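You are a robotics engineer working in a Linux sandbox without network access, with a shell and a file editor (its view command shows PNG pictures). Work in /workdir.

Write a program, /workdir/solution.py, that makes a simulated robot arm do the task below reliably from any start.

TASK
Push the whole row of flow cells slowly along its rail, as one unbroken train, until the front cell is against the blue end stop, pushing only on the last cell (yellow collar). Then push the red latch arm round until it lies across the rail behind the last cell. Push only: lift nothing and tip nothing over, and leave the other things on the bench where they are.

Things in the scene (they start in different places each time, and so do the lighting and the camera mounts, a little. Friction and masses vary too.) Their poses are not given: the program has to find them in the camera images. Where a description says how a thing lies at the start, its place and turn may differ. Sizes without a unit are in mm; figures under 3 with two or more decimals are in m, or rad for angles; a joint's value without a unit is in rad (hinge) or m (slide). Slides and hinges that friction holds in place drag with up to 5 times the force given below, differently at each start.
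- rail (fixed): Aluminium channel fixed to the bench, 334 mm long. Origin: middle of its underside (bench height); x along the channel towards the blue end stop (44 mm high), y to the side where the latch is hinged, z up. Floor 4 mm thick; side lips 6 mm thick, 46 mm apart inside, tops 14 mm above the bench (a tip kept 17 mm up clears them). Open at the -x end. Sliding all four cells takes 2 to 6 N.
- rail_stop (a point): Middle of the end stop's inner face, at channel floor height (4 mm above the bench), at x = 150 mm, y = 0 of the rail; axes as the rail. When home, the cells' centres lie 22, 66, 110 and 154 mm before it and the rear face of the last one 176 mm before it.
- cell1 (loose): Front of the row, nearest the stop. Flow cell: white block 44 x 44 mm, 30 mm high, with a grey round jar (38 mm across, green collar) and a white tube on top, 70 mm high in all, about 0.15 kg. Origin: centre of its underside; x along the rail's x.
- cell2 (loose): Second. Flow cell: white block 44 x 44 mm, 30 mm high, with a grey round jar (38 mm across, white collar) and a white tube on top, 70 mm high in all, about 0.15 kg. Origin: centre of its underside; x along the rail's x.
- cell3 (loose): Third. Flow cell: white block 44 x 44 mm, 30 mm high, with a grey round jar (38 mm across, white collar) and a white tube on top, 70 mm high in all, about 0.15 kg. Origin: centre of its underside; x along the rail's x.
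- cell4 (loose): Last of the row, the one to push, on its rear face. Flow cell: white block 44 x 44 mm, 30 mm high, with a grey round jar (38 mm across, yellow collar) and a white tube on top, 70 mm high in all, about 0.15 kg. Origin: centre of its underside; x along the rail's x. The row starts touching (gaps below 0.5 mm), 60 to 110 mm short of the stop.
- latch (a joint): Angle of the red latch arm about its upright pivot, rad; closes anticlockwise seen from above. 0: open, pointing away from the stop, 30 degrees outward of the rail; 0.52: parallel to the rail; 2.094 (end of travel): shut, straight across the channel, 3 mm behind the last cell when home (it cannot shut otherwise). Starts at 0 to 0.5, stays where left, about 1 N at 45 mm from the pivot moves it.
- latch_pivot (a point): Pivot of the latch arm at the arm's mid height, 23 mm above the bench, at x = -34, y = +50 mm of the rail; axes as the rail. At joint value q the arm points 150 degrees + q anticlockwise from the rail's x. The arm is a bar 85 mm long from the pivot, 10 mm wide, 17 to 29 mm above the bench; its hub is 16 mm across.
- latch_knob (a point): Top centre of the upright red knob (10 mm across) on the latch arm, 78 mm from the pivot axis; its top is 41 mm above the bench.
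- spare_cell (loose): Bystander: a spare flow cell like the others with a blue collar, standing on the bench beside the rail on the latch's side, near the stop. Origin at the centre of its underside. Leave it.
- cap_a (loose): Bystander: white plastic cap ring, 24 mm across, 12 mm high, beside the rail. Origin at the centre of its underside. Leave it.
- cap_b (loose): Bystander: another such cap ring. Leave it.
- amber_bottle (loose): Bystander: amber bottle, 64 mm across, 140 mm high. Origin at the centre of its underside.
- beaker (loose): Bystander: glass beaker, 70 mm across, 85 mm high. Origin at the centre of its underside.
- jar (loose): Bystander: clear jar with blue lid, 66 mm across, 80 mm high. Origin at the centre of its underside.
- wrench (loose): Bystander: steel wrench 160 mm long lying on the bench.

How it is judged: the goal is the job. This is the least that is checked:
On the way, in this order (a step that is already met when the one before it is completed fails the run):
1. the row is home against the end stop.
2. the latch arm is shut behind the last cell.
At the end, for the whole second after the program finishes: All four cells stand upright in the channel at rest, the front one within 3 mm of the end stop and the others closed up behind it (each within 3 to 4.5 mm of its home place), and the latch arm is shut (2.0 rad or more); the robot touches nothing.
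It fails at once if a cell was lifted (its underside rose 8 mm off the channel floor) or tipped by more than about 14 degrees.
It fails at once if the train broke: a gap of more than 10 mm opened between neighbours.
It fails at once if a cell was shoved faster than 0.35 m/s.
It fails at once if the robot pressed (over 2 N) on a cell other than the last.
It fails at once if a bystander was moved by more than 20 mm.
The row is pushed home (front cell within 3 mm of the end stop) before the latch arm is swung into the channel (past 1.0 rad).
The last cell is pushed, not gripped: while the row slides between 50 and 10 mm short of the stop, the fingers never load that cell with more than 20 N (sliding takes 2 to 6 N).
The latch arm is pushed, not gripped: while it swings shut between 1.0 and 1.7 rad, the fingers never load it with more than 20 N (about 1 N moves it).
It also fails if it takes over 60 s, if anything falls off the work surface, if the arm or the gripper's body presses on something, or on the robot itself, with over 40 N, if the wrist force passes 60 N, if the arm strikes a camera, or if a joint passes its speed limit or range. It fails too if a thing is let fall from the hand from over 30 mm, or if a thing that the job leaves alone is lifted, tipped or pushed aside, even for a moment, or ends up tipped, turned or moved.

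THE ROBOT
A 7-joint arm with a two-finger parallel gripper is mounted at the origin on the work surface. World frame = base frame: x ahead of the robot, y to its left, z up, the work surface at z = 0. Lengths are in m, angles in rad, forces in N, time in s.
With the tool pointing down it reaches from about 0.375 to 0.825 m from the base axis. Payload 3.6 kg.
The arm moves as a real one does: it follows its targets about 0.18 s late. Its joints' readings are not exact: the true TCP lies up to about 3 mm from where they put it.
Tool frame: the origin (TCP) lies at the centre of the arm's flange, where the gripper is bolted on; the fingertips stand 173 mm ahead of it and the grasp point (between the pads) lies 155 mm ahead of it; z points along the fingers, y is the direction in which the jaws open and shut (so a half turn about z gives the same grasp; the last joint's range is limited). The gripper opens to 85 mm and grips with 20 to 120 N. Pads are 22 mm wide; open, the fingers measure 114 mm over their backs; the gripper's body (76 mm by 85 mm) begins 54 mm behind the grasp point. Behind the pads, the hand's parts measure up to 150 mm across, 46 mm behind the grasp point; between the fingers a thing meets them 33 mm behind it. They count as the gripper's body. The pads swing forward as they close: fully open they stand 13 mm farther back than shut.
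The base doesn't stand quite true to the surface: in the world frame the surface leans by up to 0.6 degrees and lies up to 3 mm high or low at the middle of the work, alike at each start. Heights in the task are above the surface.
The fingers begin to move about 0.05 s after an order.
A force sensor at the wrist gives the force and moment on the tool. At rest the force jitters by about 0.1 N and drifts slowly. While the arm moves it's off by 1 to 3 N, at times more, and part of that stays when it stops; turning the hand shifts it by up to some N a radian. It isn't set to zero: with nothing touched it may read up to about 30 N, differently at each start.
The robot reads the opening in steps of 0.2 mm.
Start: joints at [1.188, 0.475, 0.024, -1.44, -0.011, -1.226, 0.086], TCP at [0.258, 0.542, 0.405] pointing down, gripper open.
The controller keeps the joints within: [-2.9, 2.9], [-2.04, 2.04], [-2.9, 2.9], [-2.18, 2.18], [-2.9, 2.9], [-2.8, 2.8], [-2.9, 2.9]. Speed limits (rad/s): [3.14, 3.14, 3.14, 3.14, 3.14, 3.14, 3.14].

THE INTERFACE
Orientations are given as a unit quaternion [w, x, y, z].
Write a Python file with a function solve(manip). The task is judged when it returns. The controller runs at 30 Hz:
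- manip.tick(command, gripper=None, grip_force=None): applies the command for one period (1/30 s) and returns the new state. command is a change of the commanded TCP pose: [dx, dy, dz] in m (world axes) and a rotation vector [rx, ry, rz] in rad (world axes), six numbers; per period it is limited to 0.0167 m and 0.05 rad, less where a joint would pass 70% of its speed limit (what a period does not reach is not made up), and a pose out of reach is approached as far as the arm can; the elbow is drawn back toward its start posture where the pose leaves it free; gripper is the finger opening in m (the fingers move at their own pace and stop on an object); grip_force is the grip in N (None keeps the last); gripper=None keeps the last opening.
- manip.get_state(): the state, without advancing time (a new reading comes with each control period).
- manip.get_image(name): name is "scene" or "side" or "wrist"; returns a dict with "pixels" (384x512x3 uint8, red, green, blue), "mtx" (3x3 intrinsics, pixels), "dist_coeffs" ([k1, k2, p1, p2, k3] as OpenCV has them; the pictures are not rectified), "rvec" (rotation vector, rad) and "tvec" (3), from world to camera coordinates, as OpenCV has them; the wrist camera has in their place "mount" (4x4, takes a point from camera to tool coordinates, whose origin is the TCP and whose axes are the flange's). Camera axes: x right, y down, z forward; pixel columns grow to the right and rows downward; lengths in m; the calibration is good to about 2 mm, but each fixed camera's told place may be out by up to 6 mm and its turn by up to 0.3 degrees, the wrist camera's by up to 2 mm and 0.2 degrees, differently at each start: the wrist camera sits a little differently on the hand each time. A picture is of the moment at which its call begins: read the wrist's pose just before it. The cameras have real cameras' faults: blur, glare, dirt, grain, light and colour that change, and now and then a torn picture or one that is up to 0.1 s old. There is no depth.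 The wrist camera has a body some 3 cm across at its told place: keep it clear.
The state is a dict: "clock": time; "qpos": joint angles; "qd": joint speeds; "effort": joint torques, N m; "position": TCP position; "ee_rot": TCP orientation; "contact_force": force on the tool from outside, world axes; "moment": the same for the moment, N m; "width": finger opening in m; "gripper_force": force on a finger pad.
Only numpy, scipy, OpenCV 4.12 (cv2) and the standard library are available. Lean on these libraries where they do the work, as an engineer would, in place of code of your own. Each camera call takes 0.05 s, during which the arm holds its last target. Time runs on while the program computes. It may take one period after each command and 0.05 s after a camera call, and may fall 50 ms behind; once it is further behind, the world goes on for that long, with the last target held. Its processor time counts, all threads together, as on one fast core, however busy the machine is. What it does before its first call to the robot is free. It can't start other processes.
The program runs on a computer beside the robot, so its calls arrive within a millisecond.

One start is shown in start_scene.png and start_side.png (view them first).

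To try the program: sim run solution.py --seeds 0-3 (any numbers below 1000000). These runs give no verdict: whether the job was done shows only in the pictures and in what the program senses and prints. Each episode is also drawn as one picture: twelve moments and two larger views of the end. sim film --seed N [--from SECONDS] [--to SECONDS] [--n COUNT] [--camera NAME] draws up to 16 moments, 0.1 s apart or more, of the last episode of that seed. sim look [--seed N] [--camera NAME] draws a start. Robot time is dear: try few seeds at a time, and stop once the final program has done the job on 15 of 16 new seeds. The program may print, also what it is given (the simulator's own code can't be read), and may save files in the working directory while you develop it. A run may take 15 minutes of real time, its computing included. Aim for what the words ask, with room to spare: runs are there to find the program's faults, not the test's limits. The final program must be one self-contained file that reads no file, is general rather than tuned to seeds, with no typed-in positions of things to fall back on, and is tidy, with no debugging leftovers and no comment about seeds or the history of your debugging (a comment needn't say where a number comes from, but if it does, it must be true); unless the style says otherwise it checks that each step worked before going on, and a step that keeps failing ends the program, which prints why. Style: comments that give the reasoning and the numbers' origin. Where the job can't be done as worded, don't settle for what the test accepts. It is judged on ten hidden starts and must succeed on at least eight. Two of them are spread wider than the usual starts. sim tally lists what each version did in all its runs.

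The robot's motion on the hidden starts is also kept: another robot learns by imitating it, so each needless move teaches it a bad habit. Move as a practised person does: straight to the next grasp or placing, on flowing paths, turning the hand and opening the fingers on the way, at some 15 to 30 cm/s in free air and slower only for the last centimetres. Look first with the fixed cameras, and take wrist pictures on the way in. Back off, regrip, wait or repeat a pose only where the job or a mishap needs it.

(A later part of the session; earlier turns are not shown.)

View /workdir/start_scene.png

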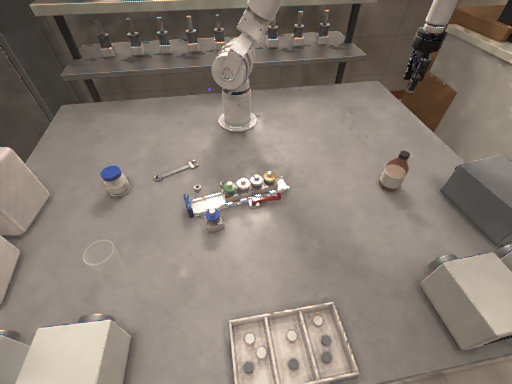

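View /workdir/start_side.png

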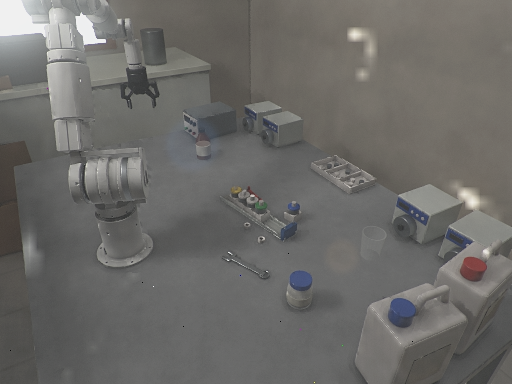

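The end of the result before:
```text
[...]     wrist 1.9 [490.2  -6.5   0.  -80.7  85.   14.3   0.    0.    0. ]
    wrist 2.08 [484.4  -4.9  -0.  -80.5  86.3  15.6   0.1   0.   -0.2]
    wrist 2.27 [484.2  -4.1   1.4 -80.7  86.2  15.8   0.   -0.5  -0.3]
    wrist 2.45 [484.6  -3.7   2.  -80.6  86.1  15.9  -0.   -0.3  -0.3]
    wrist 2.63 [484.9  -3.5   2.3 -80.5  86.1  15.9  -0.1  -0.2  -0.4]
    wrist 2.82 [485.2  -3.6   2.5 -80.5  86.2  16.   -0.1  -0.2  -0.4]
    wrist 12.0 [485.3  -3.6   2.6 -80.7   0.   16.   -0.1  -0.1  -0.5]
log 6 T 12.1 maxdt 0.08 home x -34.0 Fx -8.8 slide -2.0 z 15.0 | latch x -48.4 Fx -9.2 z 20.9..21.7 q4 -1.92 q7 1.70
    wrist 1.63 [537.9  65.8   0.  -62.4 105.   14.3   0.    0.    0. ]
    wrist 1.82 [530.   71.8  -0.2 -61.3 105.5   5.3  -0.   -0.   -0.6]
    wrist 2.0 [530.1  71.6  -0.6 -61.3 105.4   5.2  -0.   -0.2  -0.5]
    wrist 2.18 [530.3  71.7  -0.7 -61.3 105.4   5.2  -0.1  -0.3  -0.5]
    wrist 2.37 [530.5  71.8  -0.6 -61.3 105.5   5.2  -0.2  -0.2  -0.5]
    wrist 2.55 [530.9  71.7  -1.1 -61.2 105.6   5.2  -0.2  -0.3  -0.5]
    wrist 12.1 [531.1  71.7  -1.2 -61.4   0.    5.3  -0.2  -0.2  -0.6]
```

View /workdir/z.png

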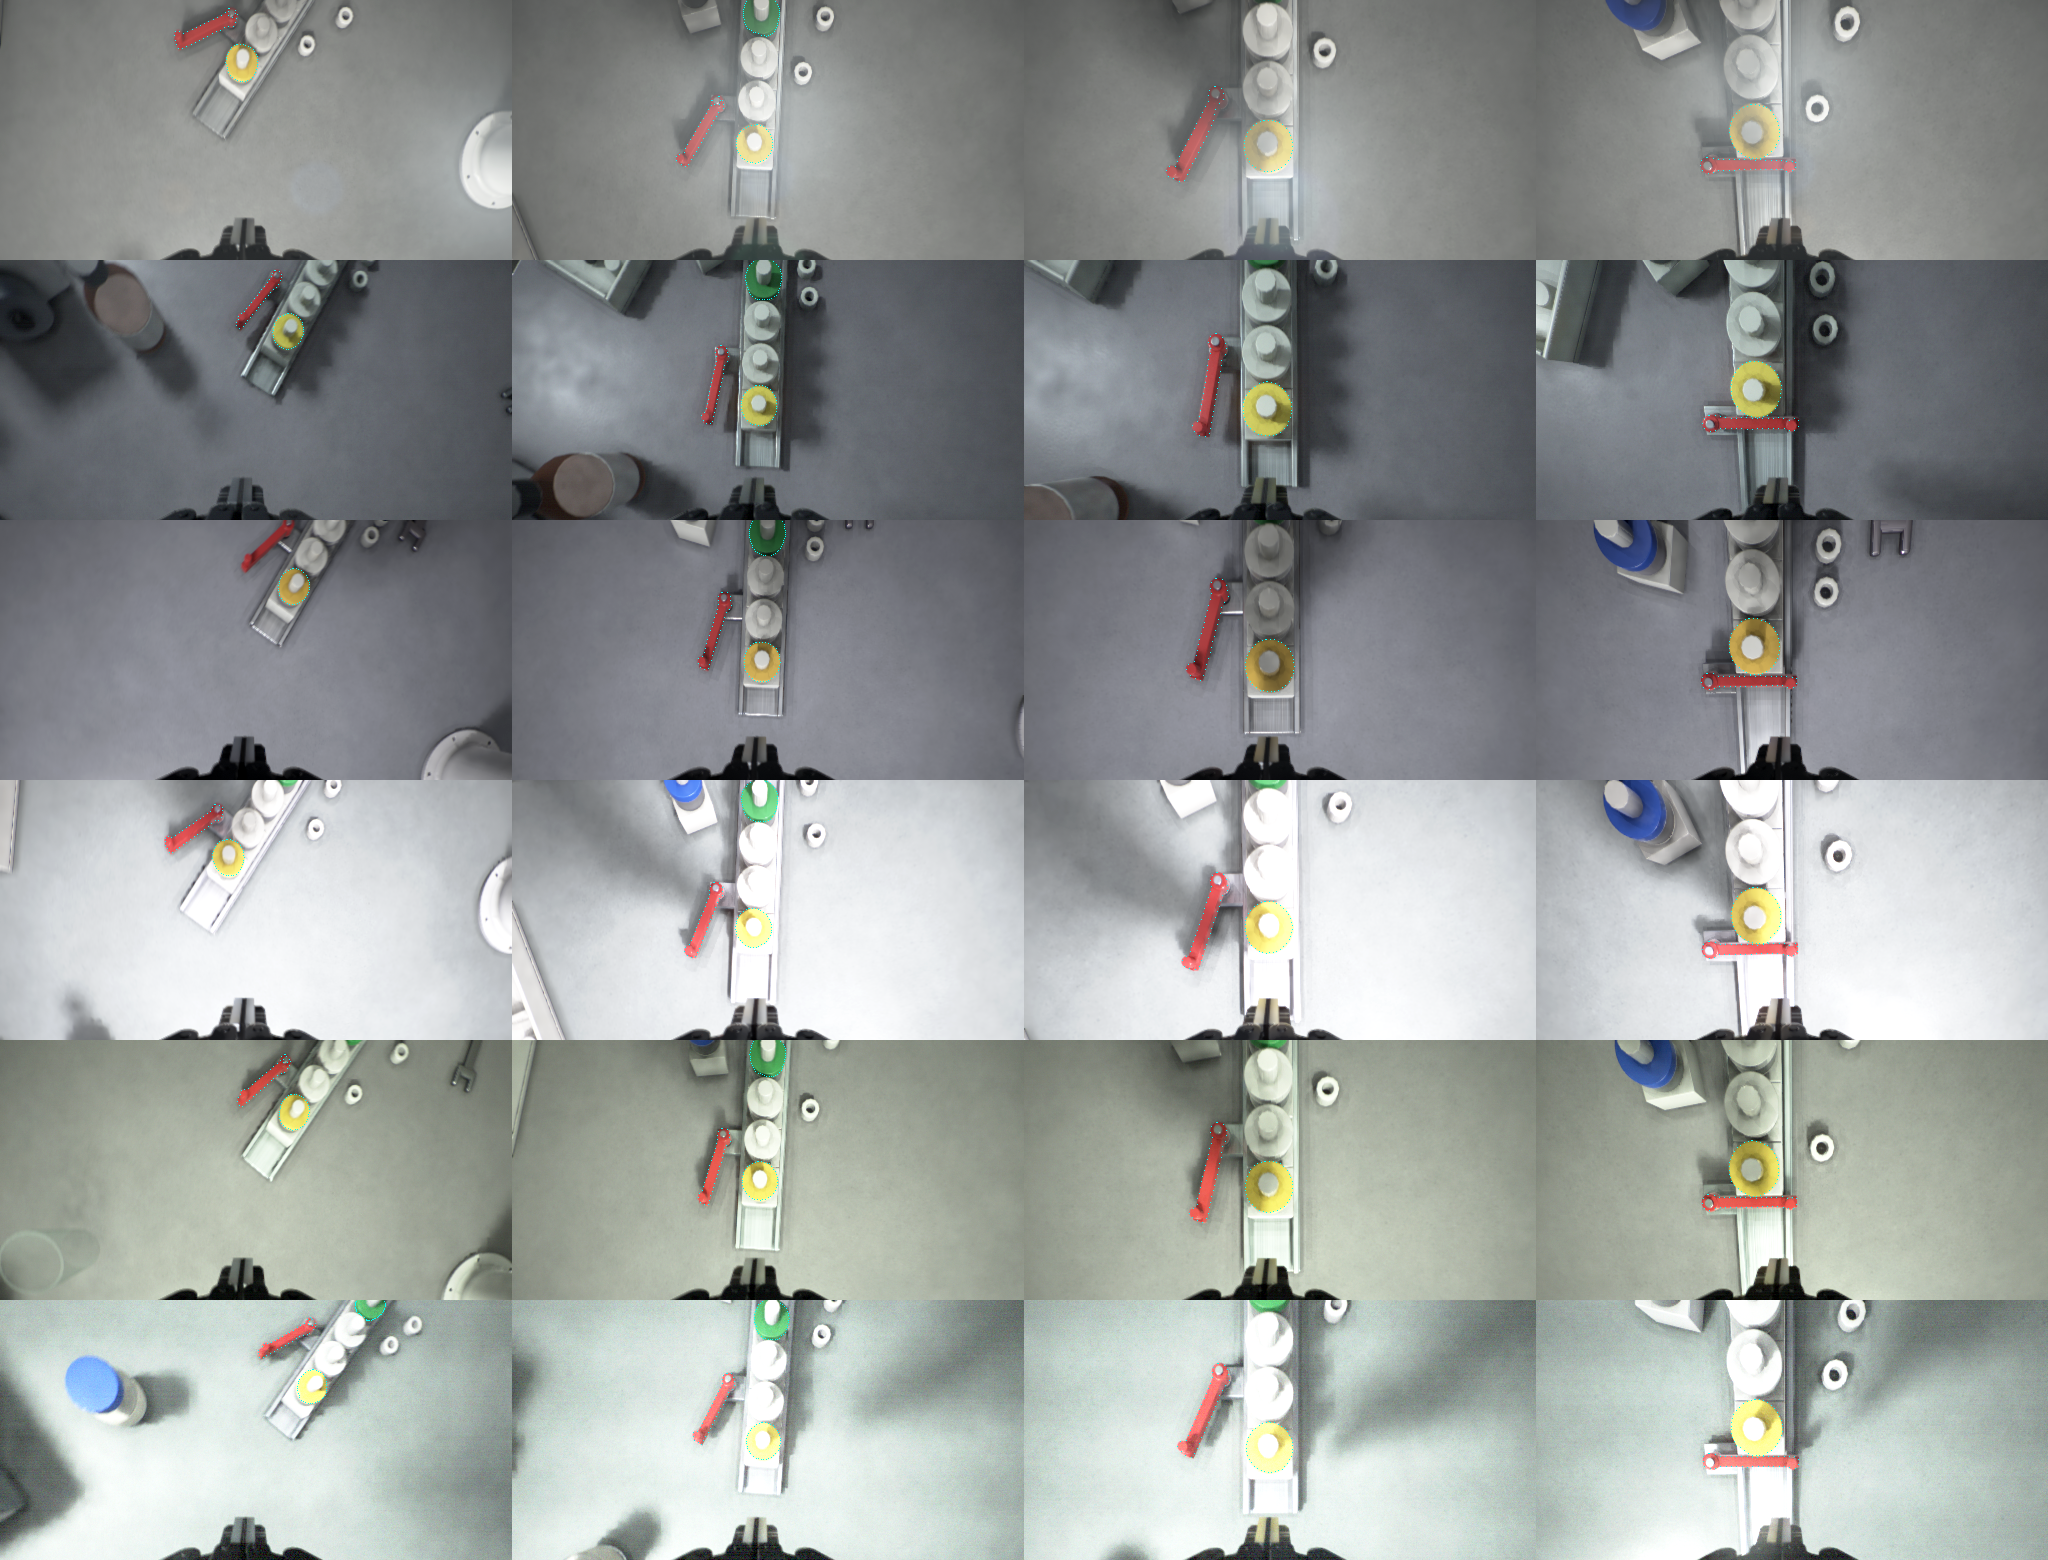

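```bash
cd /workdir; cat solution.py > dev2.py; cat >> dev2.py <<'E'

def solve(manip):
    job=Job(manip)
    orig=job.push_to_stop;n=[0]
    def faulty(pose_at,length,speed):
        n[0]+=1
        if n[0] in(1,3):   # abandon the first try of each push half way
            r=length
            while r>length*.45:
                r-=speed*job.elapsed();job.move_to(pose_at(r));job.backed_off=pose_at(r+.016)
            for _ in range(6):job.move_to(job.pose)
            return False
        r=orig(pose_at,length,speed);print('push',r,to_rail(job.frame,job.tip())*1e3,job.clock);return r
    if manip.get_state()['contact_force'][0]>-99: job.push_to_stop=faulty
    job.push_row_home();job.shut_latch()
    for p in job.glide([[-.1,0,.05,0,0,.2],[-.1,0,.013,0,0,.1]],.008):job.move_to(p)
    p=job.pose.copy();F=[]
    while p[2]>-.006:
        p=p.copy();p[2]-=.008/30;job.move_to(p);F.append((to_rail(job.frame,job.tip())[2]*1e3,job.state['contact_force'][2]))
        if len(F)>15 and F[-1][1]-F[14][1]>5:break
    print('floor (true 4):',np.round(F[-12::2],1).tolist())
    p[2]=.02
    for _ in range(8):job.move_to(p)
E
sim run dev2.py --seeds 4,6,22
python3 - <<'E'
import pickle,numpy as np,cv2
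for k in range(7):
    log,im=pickle.load(open(f'/workdir/data/r_{k}.pkl','rb'));p=im[-1][2];M=p['mount']
    t=p['mtx']@((np.array([.011,0,.173])-M[:3,3])@M[:3,:3]);t=t[:2]/t[2]
    g=p['pixels'].astype(float).mean(2)[200:230,int(t[0])-6:int(t[0])+7].mean(1)
    print(t.round(1),200.5+np.argmax(abs(np.diff(g))),M[:3,3].round(4))
E
```

```text
seed 4: stopped at 8.27 s: the program stopped with an error, or used up its computing time (8.27 s)
  peaks (forces smoothed over 0.04 s; joint_speed as a share of its limit): {'wrist_N': 2.89, 'joint_speed': 0.32}
  printed:
    Traceback (most recent call last):
      File "/workdir/dev2.py", line 594, in solve
        job.push_row_home();job.shut_latch()
        ~~~~~~~~~~~~~~~~~^^
      File "/workdir/dev2.py", line 543, in push_row_home
        self.approach_row()
        ~~~~~~~~~~~~~~~~~^^
      File "/workdir/dev2.py", line 507, in approach_row
        self.wait_for_fix()
        ~~~~~~~~~~~~~~~~~^^
      File "/workdir/dev2.py", line 523, in wait_for_fix
        raise Failure("the wrist pictures do not match the rail")
    program.Failure: the wrist pictures do not match the rail
    the row did not stop at its home place; looking again
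seed 6: stopped at 7.87 s: the program stopped with an error, or used up its computing time (7.87 s)
  peaks (forces smoothed over 0.04 s; joint_speed as a share of its limit): {'wrist_N': 2.42, 'joint_speed': 0.27}
  printed:
    Traceback (most recent call last):
      File "/workdir/dev2.py", line 594, in solve
        job.push_row_home();job.shut_latch()
        ~~~~~~~~~~~~~~~~~^^
      File "/workdir/dev2.py", line 543, in push_row_home
        self.approach_row()
        ~~~~~~~~~~~~~~~~~^^
      File "/workdir/dev2.py", line 507, in approach_row
        self.wait_for_fix()
        ~~~~~~~~~~~~~~~~~^^
      File "/workdir/dev2.py", line 523, in wait_for_fix
        raise Failure("the wrist pictures do not match the rail")
    program.Failure: the wrist pictures do not match the rail
    the row did not stop at its home place; looking again
seed 22: stopped at 8.03 s: the program stopped with an error, or used up its computing time (8.03 s)
  peaks (forces smoothed over 0.04 s; joint_speed as a share of its limit): {'wrist_N': 3.45, 'joint_speed': 0.27}
  printed:
    Traceback (most recent call last):
      File "/workdir/dev2.py", line 594, in solve
        job.push_row_home();job.shut_latch()
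        ~~~~~~~~~~~~~~~~~^^
      File "/workdir/dev2.py", line 543, in push_row_home
        self.approach_row()
        ~~~~~~~~~~~~~~~~~^^
      File "/workdir/dev2.py", line 507, in approach_row
        self.wait_for_fix()
        ~~~~~~~~~~~~~~~~~^^
      File "/workdir/dev2.py", line 523, in wait_for_fix
        raise Failure("the wrist pictures do not match the rail")
    program.Failure: the wrist pictures do not match the rail
    the row did not stop at its home place; looking again
seed 4 drawn, picture: /workdir/pics/film_13_4.png
seed 6 drawn, picture: /workdir/pics/film_13_6.png
seed 22 drawn, picture: /workdir/pics/film_13_22.png
3 run
[241.9 212.7] 217.5 [0.0657 0.0071 0.031 ]
[241.9 212.7] 217.5 [0.0657 0.0071 0.031 ]
[241.9 212.7] 217.5 [0.0657 0.0071 0.031 ]
[241.9 212.7] 216.5 [0.0657 0.0071 0.031 ]
[241.9 212.7] 217.5 [0.0657 0.0071 0.031 ]
[241.9 212.7] 217.5 [0.0657 0.0071 0.031 ]
[241.9 212.7] 217.5 [0.0657 0.0071 0.031 ]
```

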